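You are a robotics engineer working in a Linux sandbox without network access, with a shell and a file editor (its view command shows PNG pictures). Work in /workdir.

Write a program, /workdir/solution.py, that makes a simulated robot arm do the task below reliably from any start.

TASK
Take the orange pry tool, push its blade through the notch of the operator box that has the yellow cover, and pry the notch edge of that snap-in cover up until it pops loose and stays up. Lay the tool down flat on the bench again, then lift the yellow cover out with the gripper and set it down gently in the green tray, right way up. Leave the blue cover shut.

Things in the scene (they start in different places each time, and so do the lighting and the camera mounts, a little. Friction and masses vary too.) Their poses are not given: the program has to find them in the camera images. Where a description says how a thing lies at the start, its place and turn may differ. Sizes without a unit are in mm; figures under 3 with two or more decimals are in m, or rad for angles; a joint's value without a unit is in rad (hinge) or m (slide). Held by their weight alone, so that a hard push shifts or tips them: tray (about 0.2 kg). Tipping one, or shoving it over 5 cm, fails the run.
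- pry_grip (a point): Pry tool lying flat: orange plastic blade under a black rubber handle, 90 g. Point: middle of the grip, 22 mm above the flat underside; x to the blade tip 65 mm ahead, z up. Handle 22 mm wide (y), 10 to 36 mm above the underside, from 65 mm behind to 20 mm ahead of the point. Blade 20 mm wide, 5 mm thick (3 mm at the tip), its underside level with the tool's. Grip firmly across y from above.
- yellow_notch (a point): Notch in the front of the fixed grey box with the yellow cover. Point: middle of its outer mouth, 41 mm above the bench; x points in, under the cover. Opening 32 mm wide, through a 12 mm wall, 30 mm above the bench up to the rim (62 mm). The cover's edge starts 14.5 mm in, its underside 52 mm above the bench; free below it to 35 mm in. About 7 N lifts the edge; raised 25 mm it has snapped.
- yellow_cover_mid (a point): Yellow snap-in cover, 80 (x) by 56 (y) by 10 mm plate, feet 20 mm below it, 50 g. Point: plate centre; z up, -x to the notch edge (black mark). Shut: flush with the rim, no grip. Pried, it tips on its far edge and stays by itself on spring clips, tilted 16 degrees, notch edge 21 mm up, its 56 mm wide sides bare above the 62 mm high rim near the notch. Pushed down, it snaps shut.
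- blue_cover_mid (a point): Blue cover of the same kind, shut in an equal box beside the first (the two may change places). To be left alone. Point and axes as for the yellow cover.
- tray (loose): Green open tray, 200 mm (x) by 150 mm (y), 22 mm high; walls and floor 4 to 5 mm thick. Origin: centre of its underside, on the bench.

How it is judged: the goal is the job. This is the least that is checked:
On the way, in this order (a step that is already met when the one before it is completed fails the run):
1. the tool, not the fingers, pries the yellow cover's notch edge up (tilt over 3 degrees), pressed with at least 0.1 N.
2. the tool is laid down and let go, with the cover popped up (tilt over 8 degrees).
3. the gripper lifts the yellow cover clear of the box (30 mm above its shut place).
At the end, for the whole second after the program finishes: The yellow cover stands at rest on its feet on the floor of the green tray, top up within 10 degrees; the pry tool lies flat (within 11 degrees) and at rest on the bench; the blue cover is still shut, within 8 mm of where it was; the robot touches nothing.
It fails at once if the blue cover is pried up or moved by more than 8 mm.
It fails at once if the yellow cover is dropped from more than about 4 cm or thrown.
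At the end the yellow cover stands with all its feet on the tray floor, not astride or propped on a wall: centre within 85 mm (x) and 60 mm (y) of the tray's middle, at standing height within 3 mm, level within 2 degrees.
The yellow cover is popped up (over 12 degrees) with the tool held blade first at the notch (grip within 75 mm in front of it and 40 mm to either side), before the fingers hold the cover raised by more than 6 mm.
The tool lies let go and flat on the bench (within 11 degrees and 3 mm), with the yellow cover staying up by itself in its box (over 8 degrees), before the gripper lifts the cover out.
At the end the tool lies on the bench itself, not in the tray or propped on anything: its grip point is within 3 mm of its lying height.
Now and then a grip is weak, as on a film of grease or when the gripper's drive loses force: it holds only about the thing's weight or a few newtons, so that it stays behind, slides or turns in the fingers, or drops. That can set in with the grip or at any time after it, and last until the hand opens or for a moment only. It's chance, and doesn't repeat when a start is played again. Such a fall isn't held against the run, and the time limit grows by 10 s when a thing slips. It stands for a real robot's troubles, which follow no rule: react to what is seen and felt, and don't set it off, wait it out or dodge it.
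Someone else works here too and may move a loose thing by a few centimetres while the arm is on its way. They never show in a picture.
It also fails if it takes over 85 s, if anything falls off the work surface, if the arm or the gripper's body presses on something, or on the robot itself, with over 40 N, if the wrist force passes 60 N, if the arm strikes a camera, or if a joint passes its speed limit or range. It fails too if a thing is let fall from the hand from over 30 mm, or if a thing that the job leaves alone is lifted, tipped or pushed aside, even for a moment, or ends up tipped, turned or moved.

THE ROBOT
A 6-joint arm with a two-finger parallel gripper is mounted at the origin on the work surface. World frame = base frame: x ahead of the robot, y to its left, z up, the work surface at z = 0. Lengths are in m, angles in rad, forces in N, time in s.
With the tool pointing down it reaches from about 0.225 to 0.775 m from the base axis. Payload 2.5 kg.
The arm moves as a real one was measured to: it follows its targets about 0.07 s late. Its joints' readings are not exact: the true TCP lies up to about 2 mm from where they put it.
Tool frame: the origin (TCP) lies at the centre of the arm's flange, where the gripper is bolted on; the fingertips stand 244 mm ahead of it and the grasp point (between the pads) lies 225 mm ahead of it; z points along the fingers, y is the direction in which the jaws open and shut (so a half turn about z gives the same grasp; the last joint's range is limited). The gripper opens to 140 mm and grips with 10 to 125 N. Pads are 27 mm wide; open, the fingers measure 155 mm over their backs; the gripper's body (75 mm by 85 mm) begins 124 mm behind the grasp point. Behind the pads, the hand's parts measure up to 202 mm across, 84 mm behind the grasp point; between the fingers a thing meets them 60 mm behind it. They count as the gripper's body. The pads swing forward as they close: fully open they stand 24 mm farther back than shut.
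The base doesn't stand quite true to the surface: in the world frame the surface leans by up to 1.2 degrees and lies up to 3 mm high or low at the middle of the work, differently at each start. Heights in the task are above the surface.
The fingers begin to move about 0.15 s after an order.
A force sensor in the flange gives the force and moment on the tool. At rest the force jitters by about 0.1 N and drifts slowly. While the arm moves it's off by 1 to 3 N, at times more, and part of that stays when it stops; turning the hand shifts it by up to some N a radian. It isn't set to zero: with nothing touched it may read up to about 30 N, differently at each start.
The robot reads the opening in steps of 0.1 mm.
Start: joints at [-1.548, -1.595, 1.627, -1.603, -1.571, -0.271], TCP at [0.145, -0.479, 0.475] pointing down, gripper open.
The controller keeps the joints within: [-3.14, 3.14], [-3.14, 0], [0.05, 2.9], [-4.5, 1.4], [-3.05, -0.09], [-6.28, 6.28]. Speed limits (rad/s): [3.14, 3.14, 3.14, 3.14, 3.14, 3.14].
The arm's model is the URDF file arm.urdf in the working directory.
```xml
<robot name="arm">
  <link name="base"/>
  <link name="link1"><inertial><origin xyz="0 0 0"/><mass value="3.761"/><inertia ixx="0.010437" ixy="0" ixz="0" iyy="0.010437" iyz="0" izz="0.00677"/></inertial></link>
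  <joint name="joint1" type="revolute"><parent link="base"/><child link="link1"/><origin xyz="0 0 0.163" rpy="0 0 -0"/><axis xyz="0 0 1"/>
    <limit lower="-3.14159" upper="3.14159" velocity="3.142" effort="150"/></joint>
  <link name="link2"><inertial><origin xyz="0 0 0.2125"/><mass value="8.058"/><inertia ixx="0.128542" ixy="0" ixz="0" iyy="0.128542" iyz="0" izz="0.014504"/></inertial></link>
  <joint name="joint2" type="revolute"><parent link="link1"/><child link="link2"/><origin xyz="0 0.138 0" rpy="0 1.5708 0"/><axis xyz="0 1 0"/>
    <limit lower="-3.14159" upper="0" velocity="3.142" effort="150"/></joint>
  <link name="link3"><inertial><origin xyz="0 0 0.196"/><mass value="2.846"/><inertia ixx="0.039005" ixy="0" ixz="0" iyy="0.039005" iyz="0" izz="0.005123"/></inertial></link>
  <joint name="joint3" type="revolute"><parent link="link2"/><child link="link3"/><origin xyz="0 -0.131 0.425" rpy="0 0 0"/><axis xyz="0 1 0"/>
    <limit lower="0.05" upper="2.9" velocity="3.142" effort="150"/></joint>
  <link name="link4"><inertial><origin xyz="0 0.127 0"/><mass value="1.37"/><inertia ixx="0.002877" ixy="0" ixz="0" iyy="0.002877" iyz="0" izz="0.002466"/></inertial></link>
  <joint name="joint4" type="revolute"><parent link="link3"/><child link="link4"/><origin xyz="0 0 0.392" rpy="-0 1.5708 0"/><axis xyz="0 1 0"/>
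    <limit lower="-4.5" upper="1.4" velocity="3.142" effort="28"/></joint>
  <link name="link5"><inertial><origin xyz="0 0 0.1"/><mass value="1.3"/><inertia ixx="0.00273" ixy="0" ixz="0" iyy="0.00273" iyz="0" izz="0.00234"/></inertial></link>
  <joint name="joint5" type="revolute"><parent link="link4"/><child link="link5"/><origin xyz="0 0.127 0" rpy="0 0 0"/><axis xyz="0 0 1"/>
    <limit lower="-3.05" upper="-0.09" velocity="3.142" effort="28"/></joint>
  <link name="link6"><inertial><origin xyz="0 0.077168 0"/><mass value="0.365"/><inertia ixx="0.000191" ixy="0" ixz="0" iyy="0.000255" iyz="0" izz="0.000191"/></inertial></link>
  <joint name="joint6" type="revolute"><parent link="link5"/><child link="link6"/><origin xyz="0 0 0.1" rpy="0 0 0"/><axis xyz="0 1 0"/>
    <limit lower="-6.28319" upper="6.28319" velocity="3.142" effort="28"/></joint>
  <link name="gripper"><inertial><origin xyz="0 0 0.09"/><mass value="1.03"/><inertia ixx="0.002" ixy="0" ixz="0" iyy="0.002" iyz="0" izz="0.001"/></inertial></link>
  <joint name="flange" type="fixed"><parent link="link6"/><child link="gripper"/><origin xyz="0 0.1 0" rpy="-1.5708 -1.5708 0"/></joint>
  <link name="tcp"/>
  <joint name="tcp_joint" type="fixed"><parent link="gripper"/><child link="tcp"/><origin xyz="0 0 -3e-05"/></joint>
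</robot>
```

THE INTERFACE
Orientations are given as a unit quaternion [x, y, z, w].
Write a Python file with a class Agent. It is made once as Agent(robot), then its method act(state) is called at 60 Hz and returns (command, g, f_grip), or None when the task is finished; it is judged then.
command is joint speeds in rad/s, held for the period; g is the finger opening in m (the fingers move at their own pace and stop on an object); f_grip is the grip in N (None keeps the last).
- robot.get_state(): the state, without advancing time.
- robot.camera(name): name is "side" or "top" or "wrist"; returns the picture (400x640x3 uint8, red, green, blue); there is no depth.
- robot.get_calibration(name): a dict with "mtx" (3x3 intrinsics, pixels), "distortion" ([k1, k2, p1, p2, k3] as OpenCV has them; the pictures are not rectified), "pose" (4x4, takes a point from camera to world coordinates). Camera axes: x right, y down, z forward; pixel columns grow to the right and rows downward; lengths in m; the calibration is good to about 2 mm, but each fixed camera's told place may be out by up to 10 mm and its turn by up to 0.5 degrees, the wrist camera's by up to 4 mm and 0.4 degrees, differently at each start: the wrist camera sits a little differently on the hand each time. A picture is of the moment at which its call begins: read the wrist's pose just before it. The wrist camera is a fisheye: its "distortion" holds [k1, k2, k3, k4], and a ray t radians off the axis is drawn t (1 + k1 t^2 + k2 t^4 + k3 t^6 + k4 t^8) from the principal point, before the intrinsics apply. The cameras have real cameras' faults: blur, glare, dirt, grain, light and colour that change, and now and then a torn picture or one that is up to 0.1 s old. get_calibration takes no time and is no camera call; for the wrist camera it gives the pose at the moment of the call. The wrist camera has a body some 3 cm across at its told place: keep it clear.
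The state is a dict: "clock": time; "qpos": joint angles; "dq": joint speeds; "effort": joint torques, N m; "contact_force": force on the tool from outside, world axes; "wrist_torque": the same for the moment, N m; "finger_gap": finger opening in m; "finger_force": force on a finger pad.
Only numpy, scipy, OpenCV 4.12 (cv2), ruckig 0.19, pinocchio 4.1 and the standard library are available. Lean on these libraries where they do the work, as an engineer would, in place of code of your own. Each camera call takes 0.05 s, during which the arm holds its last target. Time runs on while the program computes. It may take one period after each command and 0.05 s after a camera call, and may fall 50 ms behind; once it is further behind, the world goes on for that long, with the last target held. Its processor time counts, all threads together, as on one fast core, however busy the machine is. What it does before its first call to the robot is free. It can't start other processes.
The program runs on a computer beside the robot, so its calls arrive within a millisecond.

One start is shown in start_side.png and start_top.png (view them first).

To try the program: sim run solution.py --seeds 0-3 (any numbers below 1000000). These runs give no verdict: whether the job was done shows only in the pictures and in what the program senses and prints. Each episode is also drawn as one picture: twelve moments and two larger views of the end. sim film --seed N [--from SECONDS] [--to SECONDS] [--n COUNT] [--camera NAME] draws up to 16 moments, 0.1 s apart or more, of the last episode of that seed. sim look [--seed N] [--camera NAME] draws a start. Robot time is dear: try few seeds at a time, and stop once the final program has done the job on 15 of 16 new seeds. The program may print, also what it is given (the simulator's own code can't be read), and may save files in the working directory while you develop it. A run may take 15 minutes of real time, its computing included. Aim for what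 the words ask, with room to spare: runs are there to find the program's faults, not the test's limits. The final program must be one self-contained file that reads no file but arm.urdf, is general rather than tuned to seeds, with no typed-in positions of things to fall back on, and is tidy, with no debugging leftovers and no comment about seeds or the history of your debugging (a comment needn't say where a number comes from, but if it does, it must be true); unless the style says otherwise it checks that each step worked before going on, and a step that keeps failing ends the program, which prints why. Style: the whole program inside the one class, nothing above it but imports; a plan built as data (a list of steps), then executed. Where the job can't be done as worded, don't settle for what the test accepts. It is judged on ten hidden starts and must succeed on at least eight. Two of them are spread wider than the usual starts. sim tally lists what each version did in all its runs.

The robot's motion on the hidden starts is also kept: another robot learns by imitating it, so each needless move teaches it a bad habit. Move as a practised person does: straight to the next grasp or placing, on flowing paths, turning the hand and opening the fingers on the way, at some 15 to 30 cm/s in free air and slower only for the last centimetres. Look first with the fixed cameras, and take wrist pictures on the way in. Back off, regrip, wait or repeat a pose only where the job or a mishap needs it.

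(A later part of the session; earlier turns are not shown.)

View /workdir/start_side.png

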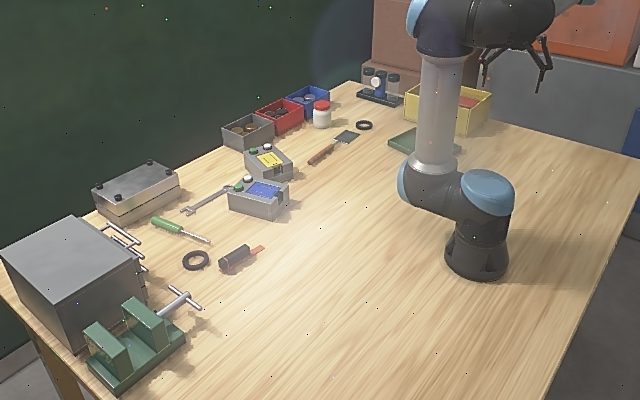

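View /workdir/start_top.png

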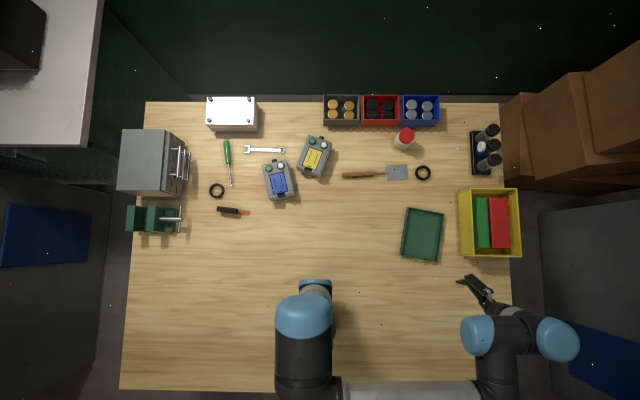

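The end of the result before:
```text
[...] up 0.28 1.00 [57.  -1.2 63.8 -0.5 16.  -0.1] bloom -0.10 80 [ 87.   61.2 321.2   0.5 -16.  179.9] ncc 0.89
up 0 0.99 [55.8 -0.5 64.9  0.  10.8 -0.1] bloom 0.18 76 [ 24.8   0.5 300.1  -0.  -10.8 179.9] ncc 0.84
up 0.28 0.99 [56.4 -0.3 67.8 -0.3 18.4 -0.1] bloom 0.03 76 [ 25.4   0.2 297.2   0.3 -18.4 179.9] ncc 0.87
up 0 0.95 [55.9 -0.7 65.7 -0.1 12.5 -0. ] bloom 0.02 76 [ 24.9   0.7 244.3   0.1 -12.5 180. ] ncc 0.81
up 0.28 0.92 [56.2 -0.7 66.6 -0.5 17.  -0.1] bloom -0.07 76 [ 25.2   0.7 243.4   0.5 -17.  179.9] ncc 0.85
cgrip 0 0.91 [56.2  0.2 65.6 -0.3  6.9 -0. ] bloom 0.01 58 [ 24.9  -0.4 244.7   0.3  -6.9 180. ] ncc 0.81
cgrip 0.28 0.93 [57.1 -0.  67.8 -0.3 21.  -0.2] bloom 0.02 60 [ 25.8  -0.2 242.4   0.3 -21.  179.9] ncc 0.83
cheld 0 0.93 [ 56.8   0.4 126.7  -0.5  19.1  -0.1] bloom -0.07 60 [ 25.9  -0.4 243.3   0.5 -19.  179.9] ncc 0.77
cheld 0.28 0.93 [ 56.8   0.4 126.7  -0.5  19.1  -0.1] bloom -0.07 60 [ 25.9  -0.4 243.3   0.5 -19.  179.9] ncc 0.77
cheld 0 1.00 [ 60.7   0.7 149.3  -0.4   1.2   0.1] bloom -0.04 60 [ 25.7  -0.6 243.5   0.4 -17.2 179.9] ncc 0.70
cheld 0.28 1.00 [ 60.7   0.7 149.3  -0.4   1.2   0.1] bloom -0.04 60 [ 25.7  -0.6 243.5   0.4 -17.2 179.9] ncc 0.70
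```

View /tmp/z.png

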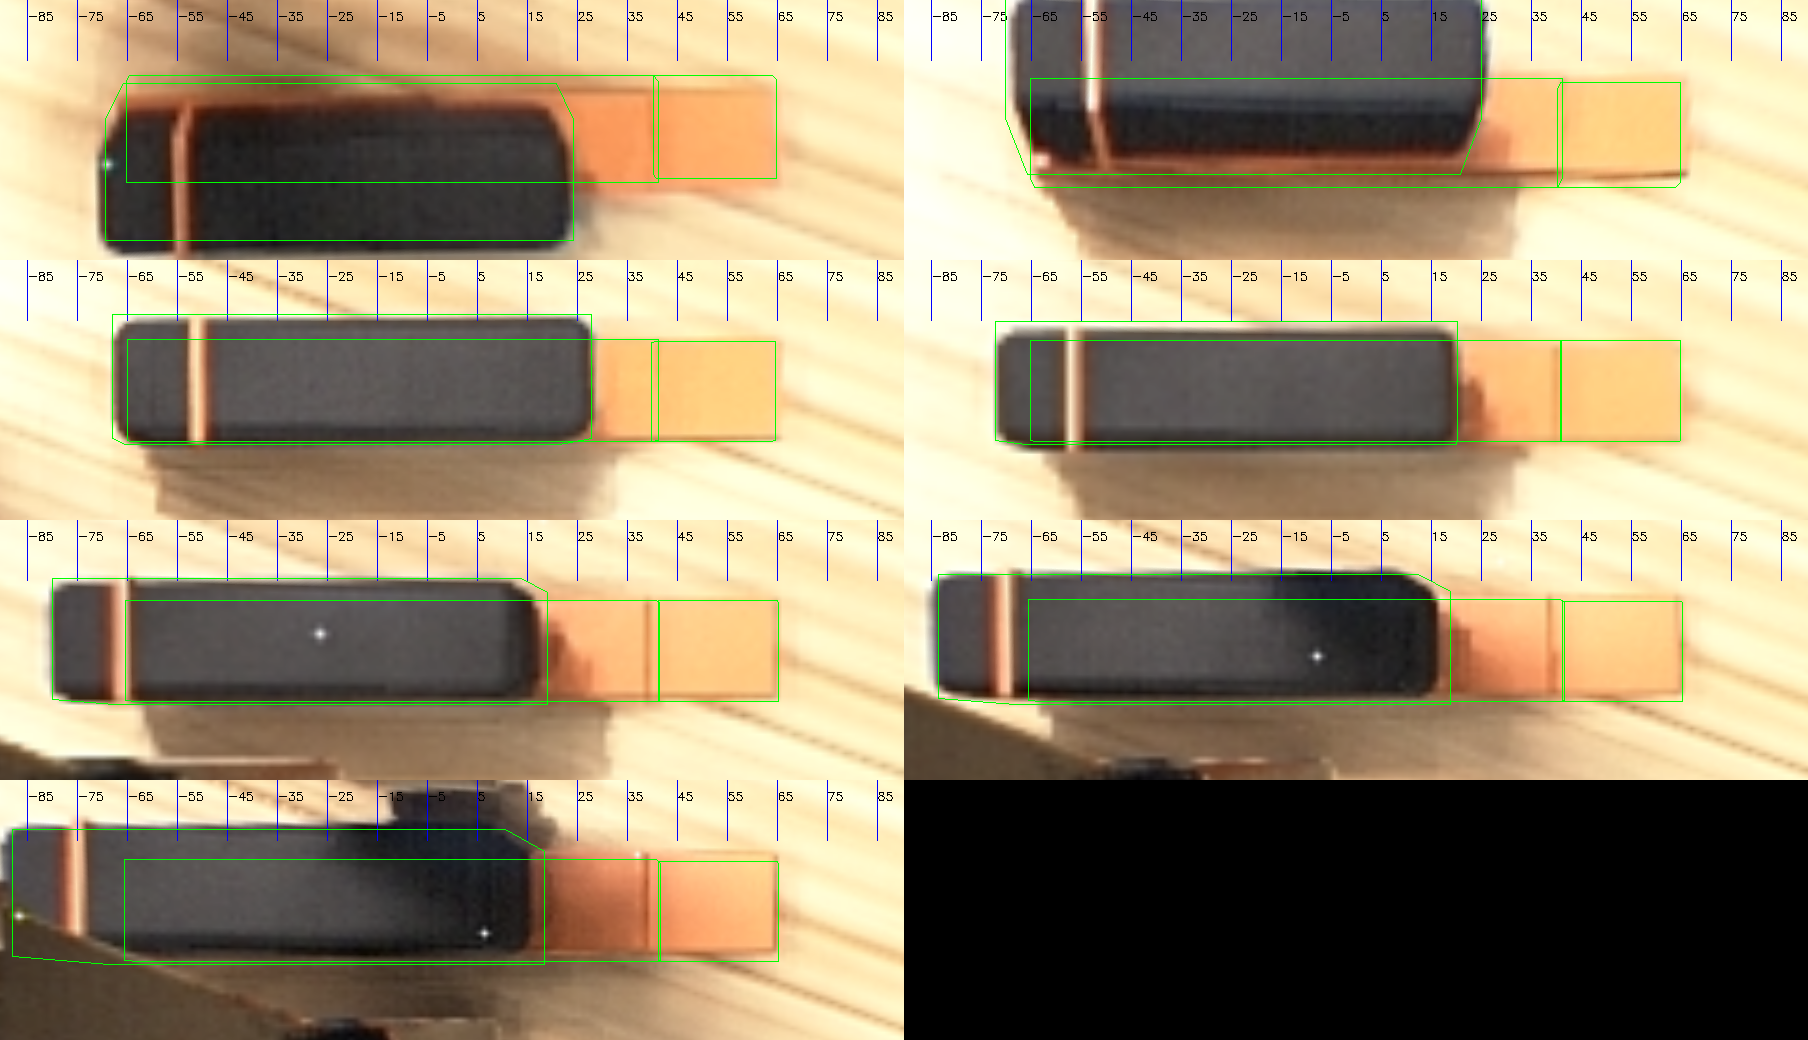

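```bash
cd /workdir; cat > solution.py <<'E'
from collections import Counter, deque
from itertools import product
from types import SimpleNamespace

import cv2
import numpy as np
import pinocchio as pin
import ruckig
from scipy.ndimage import gaussian_filter1d
from scipy.spatial.transform import Rotation


class Agent:
    """Pries the yellow cover up with the tool, lays the tool down and puts the cover in the tray.

    Poses are 4x4 matrices in m. The hand's frame sits at the grasp point, with x towards the
    wrist camera, y along the jaws' travel and z up the fingers. A box's frame sits on the bench
    below the mouth of its notch. Steps are generators that yield once per control period and
    raise RuntimeError when their check fails.
    """

    DT = 1 / 60
    TRIES = 5
    FAST, NEAR, TOUCH = .28, .09, .014                 # m/s
    METRIC = np.array([1, 1, 1, .15, .15, .15])        # path length per m and per rad
    WIDTH = dict(tool=.022, cover=.056)
    OPENING = dict(tool=.042, cover=.076)
    GRIP = dict(tool=100., cover=40.)

    WOOD, GREY, DARK = (205, 180, 135), (135, 138, 140), (35, 35, 38)
    ORANGE, YELLOW, BLUE, GREEN = (215, 115, 65), (220, 200, 75), (70, 90, 185), (60, 105, 80)
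    OPPONENT = np.float32([[.17, .17, .17], [1.4, -1.4, 0], [.4, .4, -.8]])

    def __init__(self, robot):
        cv2.setNumThreads(1)
        self.robot = robot
        self.arm = pin.buildModelFromUrdf("arm.urdf")
        self.arm_data = self.arm.createData()
        self.tcp_id = self.arm.getFrameId("tcp")
        self.tcp_in_hand = self._pose(z=.225, roll=np.pi)
        self.models = self._build_models()

        self.state = self.joints = self.target = self.mount = None
        self.forces = deque(maxlen=12)
        self.gap, self.grip = .14, self.GRIP["tool"]
        self.at, self.clutter, self.tool_home = {}, None, None
        self.held, self.in_hand, self.in_hand_seen = None, None, None
        self.slipped, self.lost = False, None
        self.cover_shut, self.tool_flat, self.cover_placed, self.finished = True, True, False, False

        self.plan = [SimpleNamespace(name=name, run=run, due=due) for name, run, due in (
            ("find the things", self._survey, lambda: not self.at),
            ("look for what is missing", self._find_lost, lambda: self.lost),
            ("pick up the tool", self._pick_tool,
             lambda: not self.held and (self.cover_shut or not self.tool_flat)),
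            ("pry the cover up", self._pry, lambda: self.held == "tool" and self.cover_shut and not self.slipped),
            ("lay the tool down", self._lay_tool, lambda: self.held == "tool"),
            ("pick up the cover", self._pick_cover, lambda: not self.held and not self.cover_placed),
            ("set the cover in the tray", self._place_cover, lambda: self.held == "cover"),
            ("draw back and check", self._draw_back, lambda: not self.finished))]
        self.runner = self._execute()

    def act(self, state):
        self.state = state
        hand = self._hand(state["qpos"])
        if self.joints is None:
            self.joints, self.target = np.array(state["qpos"]), self._coords(hand)
        self.forces.append(hand[:3, :3].T @ state["contact_force"])
        if next(self.runner, "end") == "end":
            return None
        speeds = (self._solve(self._pose(*self.target)) - self.joints) / self.DT
        speeds /= max(1, np.abs(speeds).max() / 2.9)
        self.joints = self.joints + speeds * self.DT
        return speeds, self.gap, self.grip

    def _execute(self):
        """Runs the first step of the plan that is due, until none is or one keeps failing."""
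        tries, reason = Counter(), None
        while step := next((s for s in self.plan if s.due()), None):
            tries[step.name] += 1
            if tries[step.name] > self.TRIES:
                print(f"Giving up: could not {step.name} in {self.TRIES} tries; last, {reason}.")
                return
            try:
                yield from step.run()
            except RuntimeError as trouble:
                reason = trouble
                print(f"Could not {step.name}: {reason}.")
        print("Done: the cover stands in the tray and the tool lies on the bench.")

    # ------------------------------------------------------------------ steps

    def _survey(self):
        """Finds everything with the fixed cameras and calibrates the wrist camera on the pads."""
        yield
        self._calibrate_wrist()
        top, side = self._fixed_view("top", 2), self._fixed_view("side", 1)
        found = {name: self._find_on_bench(name, views, z, cell) for name, views, z, cell in (
            ("tool", (top, side), .022, .007), ("yellow", (top,), 0, .01),
            ("blue", (top,), 0, .01), ("tray", (top,), 0, .016))}
        self.at = dict(found, cover=self._seated(found["yellow"], 0))
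        self.tool_home = found["tool"]
        self.clutter = self._map_clutter(top)

    def _pick_tool(self):
        lean = max(0, self._entry_pitch() - .3)
        grasp = self._pose(z=.009, pitch=-lean)
        yield from self._pick("tool", lambda: self.at["tool"] @ grasp, rise=.135, corner=.08,
                              looks=(.24, .15, .085, .05), gate=.028)
        self.tool_flat = False

    def _pry(self):
        """Carries the tool to the notch, slides the blade under the cover's edge and raises it."""
        pitch = self._entry_pitch()
        tip_in_hand = self.in_hand @ self._pose(.065, 0, -.022)

        def hand_for(x, z, back=0):
            tip = self.at["yellow"] @ self._pose(x, 0, z, 0, pitch) @ self._pose(-back)
            return tip @ np.linalg.inv(tip_in_hand)

        def watch(view):
            self._check_held(view)
            return self._track("yellow", view, fixes)

        fixes, depth, slope = [], .027, np.tan(pitch)
        low, high = .0395 - .009 * slope, .072 - .005 * slope
        above = self._raised(hand_for(depth, low, .07), .128)
        legs = [*self._cross(above, .128, .03, .05),
                self._leg(hand_for(depth, low, .062), .16, .025),
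                self._leg(hand_for(depth, low, .035), .11, .005),
                self._leg(hand_for(depth, low), .06, .005, 12),
                self._leg(hand_for(depth, high), .045, 0, 25)]
        lift = high - low
        yield from self._travel(legs, lambda: hand_for(depth, high), watch,
                                looks=lift + np.array([.3, .17, .11, .065]), gate=lift + .033)
        yield from self._wait(.08)
        view = self._wrist_view()
        self._check_cover_tilt(view)
        self._check_held(view)
        if self.cover_shut:
            self.slipped = True
            raise RuntimeError("the cover did not come up")

    def _lay_tool(self):
        """Draws the blade out of the notch and lays the tool on the nearest free patch of bench."""
        hand, box = self._pose(*self.target), self.at["yellow"]
        tool, legs = hand @ self.in_hand, []
        x, y, z = self._apply(np.linalg.inv(box) @ tool, np.array([.065, 0, -.022]))
        if -.01 < x < .05 and abs(y) < .03 and z < .085:
            pitch = self._entry_pitch()
            hand = self._pose(*box[:3, :3] @ (np.array([-1, 0, np.tan(pitch)]) * (x + .02))) @ hand
            legs.append(self._leg(hand, .12, .02))
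        spot = self._free_spot(hand @ self.in_hand)
        start, end = (hand @ self.in_hand)[:2, 3], spot[:2, 3]
        heading = np.outer([-.065, -.03, 0, .03], tool[:2, 0])
        swept = (np.linspace(start, end, 20)[:, None] + heading).reshape(-1, 2)
        blocked = self._room(swept, ("yellow", "blue")).min() < .025

        def watch(view):
            if not self.cover_shut:
                self._check_cover_tilt(view)
            return True

        yield from self._set_down("tool", lambda: spot, legs, .128 if blocked else 0, watch, (.085,), 0)
        self.tool_flat = True

    def _pick_cover(self):
        tilt = self._coords(self.at["cover"])[4]
        grasp = self._pose(-.027, 0, .0085, 0, -tilt) if tilt > .14 else self._pose(z=.006, pitch=-tilt)
        yield from self._pick("cover", lambda: self.at["cover"] @ grasp, rise=.05, corner=.035,
                              looks=(.11, .055), gate=.025)

    def _place_cover(self):
        def spot():
            return self._pose(*self.at["tray"][:3, 3] + (0, 0, .029), yaw) @ self._pose(.006)

        def watch(view):
            self._check_held(view)
            return self._track("tray", view, fixes)

        fixes, yaw = [], self.target[3]
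        yield from self._set_down("cover", spot, [], .145, watch, (.22, .13, .065), .028)
        self.cover_placed = True

    def _draw_back(self):
        up = self._pose(*self.target[:3] + (0, 0, .08), self.target[3])
        yield from self._travel([self._leg(self._pose(z=.035) @ self._pose(*self.target), .2, .02),
                                 self._leg(up, .2)])
        yield from self._wait(.1)
        self._check_lies("cover", self._wrist_view())
        self.finished = True

    def _find_lost(self):
        yield
        raise RuntimeError("lost")

    # ------------------------------------------------------------------ handling

    def _pick(self, name, aim, rise, corner, looks, gate):
        """Comes down on a thing while following it with the wrist camera, and grips it."""
        fixes, goal = [], aim()
        above = self._pose(z=rise) @ goal
        legs = [*self._cross(above, .135, .06, corner),
                self._leg(self._pose(z=gate) @ goal, .16, .005),
                self._leg(goal, .06, 0, 9)]
        try:
            yield from self._travel(legs, aim, lambda view: self._track(name, view, fixes), looks, gate,
                                    opening=self.OPENING[name])
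            self.gap, self.grip = 0, self.GRIP[name]
            yield from self._wait(.2)
            yield from self._fingers_still()
            if not -.008 < self.state["finger_gap"] - self.WIDTH[name] < .003:
                raise RuntimeError(f"the fingers closed to {1000 * self.state['finger_gap']:.0f} mm")
        except RuntimeError:
            self.lost = name
            raise
        self.held, self.slipped = name, False
        self.in_hand = np.linalg.inv(aim()) @ self.at[name]
        self.in_hand_seen = self._fit_in_hand(self._wrist_view(), self.in_hand)[1]

    def _set_down(self, name, spot, legs, height, watch, looks, gate):
        """Carries the held thing to its spot, lowers it until it is felt to touch, and lets go."""
        def aim():
            return self._pose(z=-.008) @ spot() @ np.linalg.inv(self.in_hand)

        goal = aim()
        start = legs[-1].pose if legs else self._pose(*self.target)
        above = self._raised(goal, height or start[2, 3] - .01)
        legs = [*legs, *self._cross(above, height, .025, .05, start),
                self._leg(self._pose(z=.035) @ goal, .18, .005),
                self._leg(self._pose(z=.013) @ goal, self.NEAR, 0, 12),
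                self._leg(goal, self.TOUCH, 0, 3)]
        touched = yield from self._travel(legs, aim, watch, .008 + np.array(looks), .008 + gate, to_touch=True)
        if not touched:
            self.slipped = True
            raise RuntimeError("it was not felt to touch down")
        self.at[name] = self._pose(*self.target) @ self.in_hand
        self.held, self.gap = None, self.WIDTH[name] + .014
        yield from self._wait(.2)
        yield from self._fingers_still()
        self._check_lies(name, self._wrist_view())

    def _fingers_still(self):
        gaps = deque(maxlen=4)
        for _ in range(90):
            gaps.append(self.state["finger_gap"])
            if len(gaps) == gaps.maxlen and np.ptp(gaps) < 5e-4:
                return
            yield

    def _wait(self, seconds):
        for _ in range(round(seconds / self.DT)):
            yield

    def _seated(self, box, tilt):
        """The cover's pose in its box, tipped about its far lower edge."""
        return box @ self._pose(.0945, 0, .052, 0, tilt) @ self._pose(-.04, 0, .005)

    def _entry_pitch(self):
        """The least nose-down pitch at which the tool enters the notch clear of the blue box."""
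        under = np.array([(x, y, 0) for x in np.arange(-.2, -.03, .005) for y in (-.016, 0, .016)])
        parts = self.models["blue"].box + (-.007, .007)
        for pitch in np.arange(0, .8, .05):
            tip = self.at["yellow"] @ self._pose(.027, 0, .0395 - .009 * np.tan(pitch), 0, pitch)
            points = self._apply(np.linalg.inv(self.at["blue"]) @ tip, under)[:, None]
            if not ((points > parts[..., 0]) & (points < parts[..., 1])).all(2).any():
                break
        return pitch

    def _room(self, points, names):
        """Distance on the bench from each point to the nearest of the named things."""
        room = np.full(len(points), np.inf)
        for name in names:
            local = (points - self.at[name][:2, 3]) @ self.at[name][:2, :2]
            low, high = self.models[name].box[0, :2].T
            gap = np.linalg.norm(local - local.clip(low, high), axis=1)
            room = np.minimum(room, gap - (.035 if name == "tray" else 0))
        return room

    def _free_spot(self, tool):
        """The nearest pose on the bench with room for the tool and for the fingers beside it."""
        grid = np.arange(-.24, .25, .02)
        dx, dy, turn = np.array(list(product(grid, grid, (0, -.5, .5, -1, 1)))).T
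        yaw = self.target[3] + turn
        middle, heading = tool[:2, 3] + np.c_[dx, dy], np.c_[np.cos(yaw), np.sin(yaw)]
        free = np.abs(np.linalg.norm(middle, axis=1) - .5) < .22
        for along, need in ((-.06, .032), (-.03, .04), (0, .05), (.03, .035), (.06, .024)):
            points = middle + along * heading
            cells = ((points - self.clutter.corner) / self.clutter.cell).astype(int).clip(0, len(self.clutter.room) - 1)
            free &= np.minimum(self.clutter.room[cells[:, 1], cells[:, 0]],
                               self._room(points, ("yellow", "blue", "tray"))) > need
        if not free.any():
            return self.tool_home
        best = np.where(free, np.hypot(dx, dy) + .08 * np.abs(turn), np.inf).argmin()
        return self._pose(*middle[best], self.at["yellow"][2, 3] + .022, yaw[best])

    # ------------------------------------------------------------------ checks

    def _fit_in_hand(self, view, guess):
        support, pose = self._fit(view, self.models[self.held], view.hand @ guess,
                                  (.004, .001, .002, .01, .04, .005))
        return support, np.linalg.inv(view.hand) @ pose

    def _check_held(self, view):
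        """Raises if the held thing no longer sits in the fingers as it did when gripped."""
        if self.slipped:
            return
        support, seen = self._fit_in_hand(view, self.in_hand_seen)
        change = self._coords(np.linalg.inv(self.in_hand_seen) @ seen)
        self.note = (support, change)

    def _check_cover_tilt(self, view):
        box, model = self.at["yellow"], self.models["cover"]
        _, pose = self._search(view, model, self._seated(box, .17), .015, [0], .002)[0]
        support, pose = self._fit(view, model, pose, (.005, .005, .004, .02, .2, .01))
        tilt = self._coords(np.linalg.inv(box) @ pose)[4]
        self.note = (support, self._coords(np.linalg.inv(box) @ pose))
        if support > .6:
            self.cover_shut = tilt < .14
            self.at["cover"] = self._seated(box, 0 if self.cover_shut else .28)

    def _check_lies(self, name, view):
        support, pose = self._fit(view, self.models[name], self.at[name], (.005, .005, .002, .05, .05, .05))
        self.note = (support, self._coords(np.linalg.inv(self.at[name]) @ pose))
        if support < .55 or pose[2, 2] < np.cos(.17):
            self.lost = name
            raise RuntimeError(f"the {name} is not seen lying where it was put")

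    # ------------------------------------------------------------------ motion

    @staticmethod
    def _leg(pose, speed, corner=0., force=None):
        """A straight piece of a route; `corner` rounds its end, `force` is the most it may meet."""
        return SimpleNamespace(pose=pose, speed=speed, corner=corner, force=force)

    def _raised(self, pose, height):
        return self._pose(z=max(0, height - pose[2, 3])) @ pose

    def _cross(self, end, height, corner_up, corner_down, start=None):
        """Legs that rise to `height` and lead to `end`, keeping away from the robot's base."""
        start = self._pose(*self.target) if start is None else start
        legs = []
        if start[2, 3] < height - .005:
            start = self._raised(start, height)
            legs.append(self._leg(start, .2, corner_up))
        a, b = start[:3, 3], end[:3, 3]
        share = -a[:2] @ (b - a)[:2] / max((b - a)[:2] @ (b - a)[:2], 1e-6)
        nearest = a + share * (b - a)
        if .15 < share < .9 and np.hypot(*nearest[:2]) < .29:
            via = np.r_[nearest[:2] * .33 / np.hypot(*nearest[:2]), nearest[2]]
            first, last = self._coords(start)[3:], self._coords(end)[3:]
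            first[0] = self.target[3]
            last[0] = self._heading(last[0])
            legs.append(self._leg(self._pose(*via, *first + share * (last - first)), self.FAST, .3))
        return [*legs, self._leg(end, self.FAST, corner_down)]

    def _heading(self, yaw):
        """The yaw within half a turn of the notch's, which keeps the last joint in its range."""
        notch = self._coords(self.at["yellow"])[3]
        return notch + (yaw - notch + np.pi) % (2 * np.pi) - np.pi

    def _trajectory(self, legs):
        """Rounds a route's corners and times it: hand coordinates and leg number for each period."""
        knots = [self.target]
        for leg in legs:
            knot = self._coords(leg.pose)
            turn = (knot[3] - knots[-1][3] + np.pi) % (2 * np.pi) - np.pi
            knot[3] = knots[-1][3] + turn if abs(turn) < .7 else self._heading(knot[3])
            knots.append(knot)
        knots = np.array(knots) * self.METRIC
        lengths = np.linalg.norm(np.diff(knots, axis=0), axis=1) + 1e-9
        ways = np.diff(knots, axis=0) / lengths[:, None]
        corners = np.array([0] + [leg.corner for leg in legs[:-1]] + [0])
        share = np.minimum(1, lengths / (corners[:-1] + corners[1:] + 1e-9))
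        u = np.linspace(0, 1, 25)[1:, None]
        path, number = [knots[:1]], [0]
        for i in range(len(legs)):
            enter = knots[i + 1] - ways[i] * corners[i + 1] * share[i]
            path.append(path[-1][-1] + u * (enter - path[-1][-1]))
            number += [i] * len(u)
            if i + 1 < len(legs):
                leave = knots[i + 1] + ways[i + 1] * corners[i + 1] * share[i + 1]
                path.append((1 - u) ** 2 * enter + 2 * u * (1 - u) * knots[i + 1] + u ** 2 * leave)
                number += [i] * (len(u) // 2) + [i + 1] * (len(u) // 2)
        path = np.vstack(path)
        arc = np.r_[0, np.cumsum(np.linalg.norm(np.diff(path, axis=0), axis=1) + 1e-12)]
        s, ds = np.linspace(0, arc[-1], max(8, int(arc[-1] / .001)), retstep=True)
        path = np.stack([np.interp(s, arc, column) for column in path.T], 1)
        number = np.interp(s, arc, number).round().astype(int)

        bend = np.linalg.norm(np.gradient(np.gradient(path, ds, axis=0), ds, axis=0), axis=1)
        square = np.minimum(np.array([leg.speed for leg in legs])[number] ** 2, 1.1 / (bend + 1e-6))
        square[[0, -1]] = 0
        ramp = 2 * .7 * s
        square = np.minimum(np.minimum.accumulate(square - ramp) + ramp,
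                            np.minimum.accumulate((square + ramp)[::-1])[::-1] - ramp)
        speed = np.sqrt(square.clip(0))
        time = np.r_[0, np.cumsum(2 * ds / (speed[1:] + speed[:-1] + 1e-9))]
        ticks = np.arange(-5, time[-1] / self.DT + 6) * self.DT
        along = gaussian_filter1d(np.interp(ticks, time, s), 2.5, mode="nearest", truncate=2)
        points = np.stack([np.interp(along, s, column) for column in path.T], 1)
        return points / self.METRIC, np.interp(along, s, number).round().astype(int), s[-1] - along

    def _travel(self, legs, aim=None, watch=None, looks=(), gate=0., opening=None, to_touch=False):
        """Follows a route, bending it towards `aim()` as pictures refine the goal.

        `watch` gets a wrist picture at each of the distances `looks` from the end, and the hand
        comes no nearer than `gate` until it has answered True to the last of them. With
        `to_touch`, contact on the last leg ends the move and True is returned.
        """
        points, number, left = self._trajectory(legs)
        end = len(points) - 1
        looks = sorted({max(12, int(np.argmax(left <= d))) for d in looks})
        gate_tick = int(np.argmax(left <= gate))

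        # Six axes carry the offset from the planned route and a seventh counts its periods.
        follower, now, out = ruckig.Ruckig(7, self.DT / 2), ruckig.InputParameter(7), ruckig.OutputParameter(7)
        now.synchronization = ruckig.Synchronization.No
        now.max_velocity = [*.12 / self.METRIC, 60]
        now.max_acceleration = [*.5 / self.METRIC, 300]
        now.max_jerk = [*4 / self.METRIC, 6000]
        now.current_velocity = [0] * 6 + [60]
        offset, tick, settled, trouble, stop = np.zeros(6), 0, not looks, None, end + 30
        last_look, halted, shooting = -np.inf, 0, False
        rest = np.mean(self.forces, axis=0)

        while True:
            # The arm's target stands still for three periods during a picture; running ahead
            # by half of that before it, and catching up after it, keeps the hand's speed even.
            half_periods = 2
            if shooting:
                shooting, half_periods, last_look = False, 5, self.state["clock"]
                looks = [look for look in looks if look > tick + 6]
                try:
                    settled = watch(self._wrist_view())
                except RuntimeError as error:
                    trouble, stop = error, tick + 10
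                if aim:
                    offset = self._coords(aim()) - points[-1]
                    offset[3] = (offset[3] + np.pi) % (2 * np.pi) - np.pi
            elif not trouble and (tick >= looks[0] - 2 if looks else
                                  not settled and self.state["clock"] > last_look + .15):
                shooting, half_periods = True, 5

            error = np.abs((offset - now.current_position[:6]) * self.METRIC).max()
            cleared = not gate or settled and not looks and error < .003 or tick > gate_tick + 1
            now.target_position = [*offset, min(stop, end + 30 if cleared else gate_tick)]
            for _ in range(half_periods):
                follower.update(now, out)
                out.pass_to_input(now)
            tick = min(now.current_position[6], end)
            i = min(int(tick), end - 1)
            self.target = points[i] + (tick - i) * (points[i + 1] - points[i]) + now.current_position[:6]
            if opening and self.target[2] > .075:
                self.gap = opening
            yield

            limit = legs[number[max(0, i - 4)]].force
            if not limit:
                rest = rest + .1 * (self.forces[-1] - rest)
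            if np.linalg.norm(self.forces[-1] - rest) > (limit or 20):
                here = self._coords(self._hand(self.state["qpos"]))
                here[3] += 2 * np.pi * round((self.target[3] - here[3]) / (2 * np.pi))
                self.target = here
                yield
                if to_touch and limit:
                    return True
                raise RuntimeError("the hand met something")
            if self.held and self.state["finger_gap"] < self.WIDTH[self.held] - .011:
                self.at[self.held] = self._pose(*self.target) @ self.in_hand
                trouble, stop = RuntimeError(f"the {self.held} slipped out of the fingers"), tick + 10
                self.lost, self.held = self.held, None
            standing = abs(now.current_velocity[6]) < 1
            halted += standing
            if trouble and (standing or tick >= end):
                raise trouble
            if halted > 70:
                raise RuntimeError("the wrist camera does not show the goal")
            if tick >= end and error < 2e-4:
                return False

    def _hand(self, joints):
        pin.framesForwardKinematics(self.arm, self.arm_data, np.asarray(joints))
        return self.arm_data.oMf[self.tcp_id].homogeneous @ np.linalg.inv(self.tcp_in_hand)

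    def _solve(self, hand):
        """Damped inverse kinematics from the joints last commanded."""
        goal, joints = hand @ self.tcp_in_hand, self.joints
        for _ in range(3):
            tcp = self._hand(joints) @ self.tcp_in_hand
            error = np.r_[goal[:3, 3] - tcp[:3, 3], pin.log3(goal[:3, :3] @ tcp[:3, :3].T)]
            jac = pin.computeFrameJacobian(self.arm, self.arm_data, joints, self.tcp_id, pin.LOCAL_WORLD_ALIGNED)
            joints = joints + jac.T @ np.linalg.solve(jac @ jac.T + 1e-4 * np.eye(6), error)
        return joints.clip(self.arm.lowerPositionLimit + .05, self.arm.upperPositionLimit - .05)

    @staticmethod
    def _pose(x=0., y=0., z=0., yaw=0., pitch=0., roll=0.):
        return pin.SE3(pin.rpy.rpyToMatrix(roll, pitch, yaw), np.array([x, y, z], float)).homogeneous

    @staticmethod
    def _coords(pose):
        return np.r_[pose[:3, 3], pin.rpy.matrixToRpy(pose[:3, :3])[::-1]]

    @staticmethod
    def _apply(pose, points):
        return points @ pose[:3, :3].T + pose[:3, 3]

    # ------------------------------------------------------------------ finding things

    def _calibrate_wrist(self):
        """Corrects the wrist camera's told mount so that the open pads appear where they are."""
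        hand = self._hand(self.robot.get_state()["qpos"])
        calibration = self.robot.get_calibration("wrist")
        view = self._view(self.robot.camera("wrist"), calibration, True)
        support, seen = self._fit(view, self.models["pads"], hand, [.003] * 3 + [.004] * 3, (9, 6, 4, 3))
        self.mount = np.linalg.inv(seen if support > .6 else hand) @ view.pose

    def _find_on_bench(self, name, views, z, cell):
        """Searches the arm's whole reach in the first view and ranks the candidates in all."""
        model, ranked = self.models[name], []
        turns = np.arange(0, np.pi if name == "tray" else 2 * np.pi, np.pi / 10)
        for _, guess in self._search(views[0], model, self._pose(.35, 0, z), .58, turns, cell, 8, overhead=True):
            if not .2 < np.hypot(*guess[:2, 3]) < .82 or len(ranked) >= 4 * len(views):
                continue
            for pose in (guess, guess @ self._pose(-.04, yaw=np.pi))[:len(views)]:
                score, pose = self._search(views[0], model, pose, .018, np.arange(-2, 3) * .08, cell / 2)[0]
                score += sum(self._search(v, model, pose, .035, [0], cell / 2)[0][0] for v in views[1:])
                ranked.append((score / len(views), pose))
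        score, pose = max(ranked, key=lambda r: r[0], default=(0, None))
        self.note = sorted(round(r[0], 2) for r in ranked)[::-1]
        if score < .45:
            raise RuntimeError(f"the fixed cameras do not show the {name}")
        return self._fit(views[0], model, pose, (.01, .01, 1e-4, .1, 1e-4, 1e-4), (2, 2))[1]

    def _map_clutter(self, view):
        """Distance from each patch of the bench to anything that stands out from the wood."""
        cell, middle = .005, np.array([.4, 0])
        patch = cv2.GaussianBlur(self._rectify(view, self._pose(*middle, .01), .6, cell), (0, 0), .8)
        wood = cv2.resize(patch, None, fx=.2, fy=.2, interpolation=cv2.INTER_AREA)
        wood = cv2.resize(cv2.medianBlur(wood, 5), patch.shape[:2])
        contrast = np.linalg.norm(patch - wood, axis=2) / (wood[..., 0] + 5)
        taken = np.uint8(contrast > max(.2, 3.5 * np.median(contrast)))
        taken = cv2.medianBlur(taken, 3)
        corner = middle - cell * len(patch) / 2
        cells = np.stack(np.meshgrid(*[np.arange(len(patch)) + .5] * 2), -1).reshape(-1, 2) * cell + corner
        for name, reach in (("tool", .03), ("yellow", .02), ("blue", .02)):
            taken.ravel()[self._room(cells, [name]) < reach] = 0
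        return SimpleNamespace(room=cell * cv2.distanceTransform(1 - taken, cv2.DIST_L2, 3), cell=cell, corner=corner)

    def _track(self, name, view, fixes):
        """Updates a thing's place from a wrist picture; True once two pictures agree on it.

        A single fix that contradicts agreed ones may come from a late or torn picture, so it
        waits for the next to bear it out.
        """
        model, known = self.models[name], self._coords(self.at[name])
        radius, turns, cell, depth = dict(tool=(.07, 4, .003, .01), yellow=(.035, 1, .004, .01),
                                          cover=(.03, 1, .003, .001), tray=(.08, 3, .007, .01))[name]
        score, pose = self._search(view, model, self.at[name], radius, np.arange(-turns, turns + 1) * .1, cell)[0]
        support, pose = self._fit(view, model, pose, (.01, .01, depth, .1, .01, .01))
        self.note = (score, support, self._coords(pose))
        if score < .35 or support < .55:
            return False
        fix = self._coords(pose)[:4]
        fix[3] = known[3] + (fix[3] - known[3] + np.pi) % (2 * np.pi) - np.pi
        tolerance = np.array([.004, .004, .006, .05]) * (2 if name == "tray" else 1)
        alike = [f for f, _ in fixes if (np.abs(f - fix) < tolerance).all()] + [fix]
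        agreed = len(alike) > 1
        if agreed or not any(was_agreed for _, was_agreed in fixes):
            best = np.average(alike, axis=0, weights=2. ** np.arange(len(alike)))
            self.at[name] = self._pose(*best, *known[4:])
        fixes.append((fix, agreed))
        return agreed

    # ------------------------------------------------------------------ pictures

    def _view(self, image, calibration, fisheye):
        image = cv2.transform(cv2.GaussianBlur(np.float32(image), (0, 0), .7), self.OPPONENT)
        return SimpleNamespace(image=image, mtx=np.array(calibration["mtx"]), pose=np.array(calibration["pose"]),
                               distortion=np.array(calibration["distortion"], float), fisheye=fisheye,
                               hidden=np.zeros(image.shape[:2], np.uint8), hand=None, carried=None)

    def _fixed_view(self, name, count):
        image = np.mean([self.robot.camera(name) for _ in range(count)], axis=0, dtype=np.float32)
        return self._view(image, self.robot.get_calibration(name), False)

    def _wrist_view(self):
        """A wrist picture, with the pixels that the hand hides marked."""
        state = self.robot.get_state()
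        view = self._view(self.robot.camera("wrist"), self.robot.get_calibration("wrist"), True)
        view.hand = self._hand(state["qpos"])
        view.pose = view.hand @ self.mount
        half = 500 * state["finger_gap"]
        tip = 81 - np.sqrt(100 ** 2 - (half - 5) ** 2)
        pad = [(15, y, tip + z) for y in (half - 1.5, half + 9) for z in (0, 65)]
        links = [(15, half + 1, tip + 62), (15, half + 30, tip + 58), (15, half + 45, tip + 85),
                 (20, 5, 150), (20, 80, 150)]
        body = [(15, 0, 133), (15, 48, 133), (38, 0, 165), (38, 48, 165)]
        for part, side in product((pad, links, body), (1, -1)):
            corners = np.r_[np.multiply(part, (1, side, 1)), np.multiply(part, (-1, side, 1))] / 1000
            self._paint(view.hidden, self._project(view, view.hand, corners))
        if self.held:
            view.carried = view.hidden.copy()
            for part in self.models[self.held].box + (-.003, .003):
                self._paint(view.carried, self._project(view, view.hand @ self.in_hand, np.array(list(product(*part)))))
        return view

    def _mask(self, view, model):
        """What hides a thing in a picture: the hand, and whatever else the hand carries."""
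        return view.hidden if view.carried is None or model is self.models.get(self.held) else view.carried

    @staticmethod
    def _paint(mask, pixels):
        cv2.fillConvexPoly(mask, cv2.convexHull(pixels.round().astype(np.int32)), 1)

    def _project(self, view, pose, points):
        points = self._apply(np.linalg.inv(view.pose) @ pose, points)
        flat = points[:, :2] / np.maximum(points[:, 2:], 1e-3)
        if view.fisheye:
            return cv2.fisheye.distortPoints(flat[None], view.mtx, view.distortion)[0]
        flat /= np.maximum(1, np.linalg.norm(flat, axis=1, keepdims=True) / (1 if view.distortion.any() else 2))
        rays = np.c_[flat, np.ones(len(flat))]
        return cv2.projectPoints(rays, np.zeros(3), np.zeros(3), view.mtx, view.distortion)[0][:, 0]

    def _rectify(self, view, frame, half, cell, hidden=None):
        """The picture resampled on a frame's xy plane: columns along x, rows along y."""
        n = int(half / cell / 4 + 1)
        ticks = (np.arange(2 * n + 2) - n - .5) * 4 * cell
        grid = np.stack(np.meshgrid(ticks, ticks, 0), -1).reshape(-1, 3)
        pixels = np.float32(self._project(view, frame, grid)).reshape(len(ticks), -1, 2)
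        pixels = cv2.resize(pixels, None, fx=4, fy=4)[4:-4, 4:-4]
        patch = cv2.remap(view.image, pixels, None, cv2.INTER_LINEAR, borderMode=cv2.BORDER_REPLICATE)
        if hidden is not None:
            unseen = cv2.remap(hidden, pixels, None, cv2.INTER_NEAREST, borderValue=1) > 0
            if not unseen.all():
                patch[unseen] = np.median(patch[~unseen][::7], axis=0)
        return patch

    def _search(self, view, model, pose, radius, turns, cell, count=1, overhead=False):
        """Slides and turns a drawing of the model over the picture; the best (score, pose) pairs."""
        frame = self._pose(*self._apply(pose, model.middle), np.arctan2(pose[1, 0], pose[0, 0]))
        nx, ny = (model.half / cell).round().astype(int)
        grid = np.meshgrid(*((np.arange(4 * n) - 2 * n + .5) * cell / 2 for n in (nx, ny)), 0)
        eye = frame[:3, 3] + (0, 0, 9) if overhead else view.pose[:3, 3]
        to_model = np.linalg.inv(pose)
        part = self._hit(model, self._apply(to_model, eye), self._apply(to_model @ frame, np.stack(grid, -1).reshape(-1, 3)))
        drawing = cv2.resize(model.colours[part].reshape(4 * ny, -1, 3), (2 * nx, 2 * ny), interpolation=cv2.INTER_AREA)
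        drawing = cv2.GaussianBlur(drawing, (0, 0), .6)
        patch = self._rectify(view, frame, radius + np.hypot(*model.half), cell, self._mask(view, model))
        centre, n = (len(patch) - 1) / 2, int(radius / cell)
        found = []
        for turn in turns:
            spin = cv2.getRotationMatrix2D((centre, centre), np.degrees(turn), 1)
            spin[:, 2] += np.array([nx, ny]) + n - .5 - centre
            turned = cv2.warpAffine(patch, spin, (2 * (nx + n), 2 * (ny + n)), borderMode=cv2.BORDER_REFLECT)
            scores = cv2.matchTemplate(turned, drawing, cv2.TM_CCOEFF_NORMED)
            for _ in range(min(count, 3)):
                _, score, _, at = cv2.minMaxLoc(scores)
                cv2.circle(scores, at, int(.04 / cell), -1, -1)
                found.append((score, frame @ self._pose(yaw=turn) @ self._pose(*(np.array(at) - n) * cell)))
        best = []
        for score, place in sorted(found, key=lambda f: -f[0]):
            if len(best) < count and all(np.linalg.norm((place - other)[:2, 3]) > .05 for _, other in best):
                best.append((score, place))
        return [(score, place @ np.linalg.inv(frame) @ pose) for score, place in best]

    def _fit(self, view, model, pose, slack, spans=(6, 4, 3)):
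        """Fits the model's outline to the picture's edges; the share that fits, and the pose.

        `slack` is how far each of the pose's coordinates is expected to be out. A seventh unknown
        is the bloom, in pixels, by which bright areas grow into dark ones.
        """
        slack, delta, start = np.r_[slack, .2], np.zeros(7), pose
        for span in spans:
            point, pixel, normal, contrast = self._outline(view, model, pose)
            if len(point) < 20:
                return 0., pose
            bloom = -np.sign(contrast[:, 0])
            offset = self._edge_offsets(view, pixel, normal, contrast, span) - delta[6] * bloom
            moved = [self._project(view, start @ self._pose(*delta[:6] + d), point) for d in 1e-4 * np.eye(6)]
            jac = np.c_[((moved - pixel) * normal).sum(2).T / 1e-4, bloom]
            step = np.zeros(7)
            for scale in np.geomspace(span, 1, 6):
                weighted = jac.T / (1 + ((offset - jac @ step) / scale) ** 2) ** 2
                step = np.linalg.solve(weighted @ jac + np.diag(slack ** -2), weighted @ offset - delta / slack ** 2)
            delta += step
            pose = start @ self._pose(*delta[:6])
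        return float(np.mean(np.abs(offset - jac @ step) < .9)), pose

    def _outline(self, view, model, pose):
        """The visible outline: model points, pixels, outward normals and the colour step across."""
        eye = self._apply(np.linalg.inv(pose), view.pose[:3, 3])
        ray = model.point - eye
        rim = (ray * model.face_a).sum(1) * (ray * model.face_b).sum(1) < 0
        point, tangent = model.point[rim], model.tangent[rim]
        out = np.cross(ray[rim], tangent)
        out *= (np.sign((out * (model.face_a + model.face_b)[rim]).sum(1)) / np.linalg.norm(out, axis=1))[:, None]
        inner, outer = self._hit(model, eye, point - 3e-4 * out), self._hit(model, eye, point + 3e-4 * out)
        contrast = model.colours[outer] - model.colours[inner]
        pixel = self._project(view, pose, point)
        normal = (self._project(view, pose, point + 1e-3 * tangent) - pixel)[:, ::-1] * (1, -1)
        outward = np.sign((normal * (self._project(view, pose, point + 1e-3 * out) - pixel)).sum(1))
        normal *= (outward / (np.linalg.norm(normal, axis=1) + 1e-9))[:, None]
        keep = (inner == model.owner[rim]) & contrast.any(1) & (np.abs(pixel - (320, 200)) < (314, 194)).all(1)
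        keep[keep] = self._mask(view, model)[tuple(pixel[keep].astype(int).T[::-1])] == 0
        return point[keep], pixel[keep], normal[keep], contrast[keep]

    @staticmethod
    def _edge_offsets(view, pixel, normal, contrast, span):
        """How far along each normal, in pixels, the expected colour step is steepest."""
        steps = np.arange(-span - .5, span + .6, .5)
        line = pixel[:, None] + steps[:, None] * normal[:, None]
        beside = (normal[:, ::-1] * (1, -1))[:, None]
        profile = sum(cv2.remap(view.image, np.float32(line + k * beside), None, cv2.INTER_LINEAR) for k in (-1, 0, 1))
        profile = np.einsum("nsc,nc->ns", profile, contrast)
        slope = profile[:, 2:] - profile[:, :-2]
        peak = slope.argmax(1).clip(1, slope.shape[1] - 2)
        a, b, c = (slope[np.arange(len(peak)), peak + k] for k in (-1, 0, 1))
        return steps[peak + 1] + .5 * ((a - c) / np.minimum(2 * (a - 2 * b + c), -1e-6)).clip(-1, 1)

    @staticmethod
    def _hit(model, eye, points):
        """The part that the ray from the eye through each point meets first, or -1."""
        rays = (points - eye).T + 1e-9
        near, far = -np.inf, np.inf
        for axis in range(3):
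            a, b = (model.box[:, axis].T - eye[axis])[..., None] / rays[axis]
            near, far = np.maximum(near, np.minimum(a, b)), np.minimum(far, np.maximum(a, b))
        near[near > far] = np.inf
        return np.where(np.isfinite(near.min(0)), near.argmin(0), -1)

    # ------------------------------------------------------------------ shapes

    def _build_models(self):
        """Each part is a block: its x, y and z ranges in mm, its colour, its outline's point spacing."""
        def plate(colour, x, z):
            return [(x - 40, x + 40, -28, 28, z - 5, z + 5, colour, 4),
                    (x - 20, x + 29.5, 13.3, 14.7, z + 5, z + 5.1, self.DARK, 0),
                    (x - 20, x + 29.5, -14.7, -13.3, z + 5, z + 5.1, self.DARK, 0),
                    (x - 36.5, x - 33.5, -8, 8, z + 5, z + 5.1, self.DARK, 4)]

        box = [(0, 143, -51.5, 51.5, 0, 61.8, self.GREY, 5),
               (0, 12, -16, 16, 61.8, 61.9, (70, 70, 72), 0),
               (12, 97, -30, 30, 61.8, 61.9, self.DARK, 0),
               (111, 131, 15, 35, 61.8, 74, (70, 150, 90), 0),
               (111, 131, -35, -15, 61.8, 74, (230, 230, 230), 0)]
        tool = [(-65, 40, -10, 10, -22, -17, self.ORANGE, 3),
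                (40, 65, -10, 10, -22, -19, self.ORANGE, 2),
                (-65, 19.3, -10.8, 10.8, -7, 12, self.DARK, 3),
                (-55, -52, -8, 8, 14, 14.1, self.ORANGE, 3)]
        pads = [(-13.1, 13.1, *y, *z, self.DARK, spacing) for y in ((70, 76.7), (-76.7, -70))
                for z, spacing in (((7.5, 40), 2), ((40, 75), 0))]
        return dict(tool=self._model(tool, 0, .018),
                    yellow=self._model(box + plate(self.YELLOW, 54.5, 57), .062, .012),
                    blue=self._model(box + plate(self.BLUE, 54.5, 57), .062, .012),
                    cover=self._model(plate(self.YELLOW, 0, 0), .005, .012, self.GREY),
                    tray=self._model([(-100, 100, -75, 75, 0, 22, self.GREEN, 8)], .02, .025),
                    pads=self._model(pads, 0, 0))

    def _model(self, parts, level, margin, ground=WOOD):
        """Samples the blocks' edges. Drawings are made at height `level`, with `margin` of `ground` around."""
        box = np.array([part[:6] for part in parts], float).reshape(-1, 3, 2) / 1000
        colours = np.float32([part[6] for part in parts] + [ground]) @ self.OPPONENT.T
        rows, axes = [], np.eye(3)
        for k, (along, a, b), i, j in product(range(len(parts)), ((0, 1, 2), (1, 2, 0), (2, 0, 1)), (0, 1), (0, 1)):
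            count = int(1000 * np.ptp(box[k, along]) / parts[k][7]) if parts[k][7] else 0
            for place in np.linspace(*box[k, along], 2 * count + 1)[1::2]:
                point = place * axes[along] + box[k, a, i] * axes[a] + box[k, b, j] * axes[b]
                rows.append((point, axes[along], (2 * i - 1) * axes[a], (2 * j - 1) * axes[b], np.full(3, k)))
        point, tangent, face_a, face_b, owner = np.array(rows).transpose(1, 0, 2)
        low, high = box[:, :2, 0].min(0), box[:, :2, 1].max(0)
        return SimpleNamespace(box=box, colours=colours, point=point, tangent=tangent, face_a=face_a, face_b=face_b,
                               owner=owner[:, 0].astype(int), middle=np.r_[(low + high) / 2, level],
                               half=(high - low) / 2 + margin)
E
cat > dev/wrap.py <<'E'


import pickle as _pk, time as _tm, os as _os
_Base = Agent
class _Rob:
    def __init__(s, r, a): s.r, s.a = r, a
    def get_state(s): return s.r.get_state()
    def get_calibration(s, n): return s.r.get_calibration(n)
    def camera(s, n):
        st = s.r.get_state(); c = s.r.get_calibration(n); im = s.r.camera(n); a = s.a
        a.pics.append(dict(cam=n, st=st, cal=c, im=im, step=a.stepname, held=a.held, in_hand=a.in_hand, at=dict(a.at), mount=a.mount)); return im
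class Agent(_Base):
    def __init__(s, robot):
        s.pics, s.log, s.stepname, s.note, s.lines = [], [], '', None, []
        _Base.__init__(s, _Rob(robot, s))
        for st in s.plan: st.run = s._named(st.name, st.run)
    def say(s, *a):
        np.set_printoptions(precision=1, suppress=True, linewidth=200)
        def f(x):
            if isinstance(x, np.ndarray) and x.shape == (4, 4): x = s._coords(x)
            if isinstance(x, np.ndarray) and x.shape == (6,): return str(x * np.array([1e3] * 3 + [57.3] * 3))
            if isinstance(x, (tuple, list)): return ' '.join(f(y) for y in x)
            return '%.2f' % x if isinstance(x, float) else str(x)
        s.lines.append('%5.2f %s' % (s.state['clock'], f(a)))
    def _named(s, name, run):
        def go():
            s.stepname = name; s.say('==', name)
            try: yield from run()
            except RuntimeError as e: s.say('!!', str(e)); raise
        return go
    def act(s, st):
        try: r = _Base.act(s, st)
        except Exception:
            import traceback; print(traceback.format_exc()); r = None
        r = s.inject(r)
        s.log.append(dict(st, target=s.target.copy(), hand=s._hand(st['qpos']), step=s.stepname, cmd=None if r is None else r[0]))
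        if r is None:
            if s.mount is not None: s.robot.camera('wrist'); s.robot.camera('side'); s.robot.camera('top')
            name = 'data/runs/%d' % _tm.time_ns()
            _pk.dump((s.log, s.pics), open(name + '.pkl', 'wb')); open(name + '.txt', 'w').write('\n'.join(s.lines) + '\n'); print(name)
        return r
    def inject(s, r): return r
def _noted(name):
    def f(s, *a, **k):
        s.note = None; t = _tm.process_time(); r = 'raised'
        try:
            r = getattr(_Base, name)(s, *a, **k); return r
        finally:
            v = np.linalg.norm(s.log[-1]['hand'][:3, 3] - s.log[-2]['hand'][:3, 3]) / (s.log[-1]['clock'] - s.log[-2]['clock']) if len(s.log) > 2 else 0.
            s.say(' ', name, [x for x in a if isinstance(x, str)], s.note, '->', r, '| pic %d z%.0f v%.0f %.0fms' % (len(s.pics) - 1, s.target[2] * 1e3, v * 100, 1e3 * (_tm.process_time() - t)))
    setattr(Agent, name, f)
for _n in '_track _check_held _check_cover_tilt _check_lies _find_on_bench _free_spot'.split():
    if hasattr(_Base, _n): _noted(_n)
E
mkdir -p data/runs; cat > dev/run.sh <<'E'
#!/bin/bash
# usage: run.sh seeds [inject file]
cd /workdir; cat solution.py dev/wrap.py $2 > dev_run.py
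sim run dev_run.py --seeds $1 | tee /tmp/last.txt
python3 - <<'P'
import re,os
seed=None
for l in open('/tmp/last.txt'):
    m=re.match(r'seed (\d+):',l)
    if m: seed=m[1]
    m=re.search(r'data/runs/(\d+)',l)
    if m:
        for e in('pkl','txt'):
            d=f'data/runs/s{seed}.{e}'
            if os.path.lexists(d): os.remove(d)
            os.symlink(f'{m[1]}.{e}',d)
P
E
chmod +x dev/run.sh
cat > dev/t_traj.py <<'E'
import sys;sys.path.insert(0,'.')
import pickle,glob,time,numpy as np,cv2
from solution import Agent
np.set_printoptions(precision=3,suppress=True,linewidth=200)
D=pickle.load(open(sorted(glob.glob('data/p0*'))[0],'rb'))
class R:
    def get_state(s): return st
    def get_calibration(s,n): return D[n+'_c']
    def camera(s,n): return D[n][0]
st=dict(D['st']);a=Agent(R())
a._track=lambda *x:True
for i in range(400):
    t=time.time();r=a.act(st);t=time.time()-t
    if r is None:break
    h0=a._hand(st['qpos']);st=dict(st,qpos=a.joints,clock=st['clock']+1/60)
    if i%10==0 or t>.01:print(i,'%.0fms'%(t*1e3),a.target,'v %.3f'%(60*np.linalg.norm(a._hand(a.joints)[:3,3]-h0[:3,3])),np.abs(r[0]).max().round(2))
print({k:a._coords(v) for k,v in a.at.items()})
E
python3 dev/t_traj.py
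```

```text
0 1ms [ 0.145 -0.479  0.25  -1.277  0.    -0.   ] v 0.000 0.0
1 360ms [ 0.145 -0.479  0.25  -1.277  0.    -0.   ] v 0.000 0.0
10 0ms [ 0.146 -0.476  0.25  -1.279  0.    -0.   ] v 0.051 0.1
20 0ms [ 0.154 -0.458  0.248 -1.293  0.    -0.   ] v 0.168 0.32
30 0ms [ 0.169 -0.424  0.245 -1.32   0.    -0.   ] v 0.270 0.49
40 0ms [ 0.188 -0.382  0.24  -1.354  0.    -0.   ] v 0.278 0.56
50 0ms [ 0.207 -0.339  0.236 -1.387  0.    -0.   ] v 0.278 0.62
60 0ms [ 0.225 -0.297  0.232 -1.42   0.    -0.   ] v 0.278 0.69
70 0ms [ 0.242 -0.254  0.228 -1.454  0.    -0.   ] v 0.278 0.78
80 0ms [ 0.259 -0.211  0.223 -1.487  0.    -0.   ] v 0.278 0.87
90 0ms [ 0.275 -0.168  0.219 -1.521  0.    -0.   ] v 0.278 0.96
100 0ms [ 0.29  -0.124  0.215 -1.554  0.    -0.   ] v 0.278 1.04
110 0ms [ 0.305 -0.08   0.211 -1.588  0.    -0.   ] v 0.278 1.1
120 0ms [ 0.319 -0.036  0.206 -1.621  0.    -0.   ] v 0.278 1.12
130 0ms [ 0.332  0.008  0.202 -1.655  0.    -0.   ] v 0.278 1.11
140 0ms [ 0.344  0.053  0.198 -1.689  0.    -0.   ] v 0.278 1.07
150 0ms [ 0.356  0.098  0.194 -1.722  0.    -0.   ] v 0.278 1.0
160 0ms [ 0.367  0.142  0.189 -1.756  0.    -0.   ] v 0.278 0.93
170 0ms [ 0.377  0.188  0.185 -1.789  0.    -0.   ] v 0.278 0.86
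180 0ms [ 0.387  0.233  0.181 -1.822  0.    -0.   ] v 0.278 0.78
190 0ms [ 0.399  0.291  0.175 -1.866  0.    -0.   ] v 0.277 0.69
200 0ms [ 0.408  0.332  0.171 -1.896  0.    -0.   ] v 0.223 0.51
210 0ms [ 0.416  0.369  0.152 -1.923  0.    -0.   ] v 0.180 0.33
220 0ms [ 0.419  0.385  0.129 -1.935  0.    -0.   ] v 0.160 0.34
230 0ms [ 0.421  0.392  0.096 -1.94   0.    -0.   ] v 0.160 0.4
240 0ms [ 0.421  0.392  0.064 -1.941  0.    -0.   ] v 0.111 0.28
250 0ms [ 0.421  0.392  0.052 -1.941  0.    -0.   ] v 0.060 0.15
260 0ms [ 0.421  0.392  0.042 -1.941  0.    -0.   ] v 0.060 0.15
270 0ms [ 0.421  0.392  0.033 -1.941  0.    -0.   ] v 0.040 0.1
280 0ms [ 0.421  0.392  0.031 -1.941  0.    -0.   ] v 0.000 0.0
290 0ms [ 0.421  0.392  0.031 -1.941  0.    -0.   ] v 0.000 0.0
Could not pick up the tool: the fingers closed to 140 mm.
Could not look for what is missing: lost.
Could not look for what is missing: lost.
Could not look for what is missing: lost.
Could not look for what is missing: lost.
300 0ms [ 0.421  0.392  0.031 -1.941  0.    -0.   ] v 0.000 0.0
Could not look for what is missing: lost.
Giving up: could not look for what is missing in 5 tries; last, lost.
{'tool': array([ 0.421,  0.392,  0.022, -1.941,  0.   , -0.   ]), 'yellow': array([ 0.522, -0.073,  0.   , -0.324, -0.   ,  0.   ]), 'blue': array([ 0.524,  0.135, -0.   ,  0.475, -0.   , -0.   ]), 'tray': array([ 0.483, -0.425, -0.   ,  0.039, -0.   ,  0.   ]), 'cover': array([ 0.573, -0.091,  0.057, -0.324, -0.   ,  0.   ])}
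```

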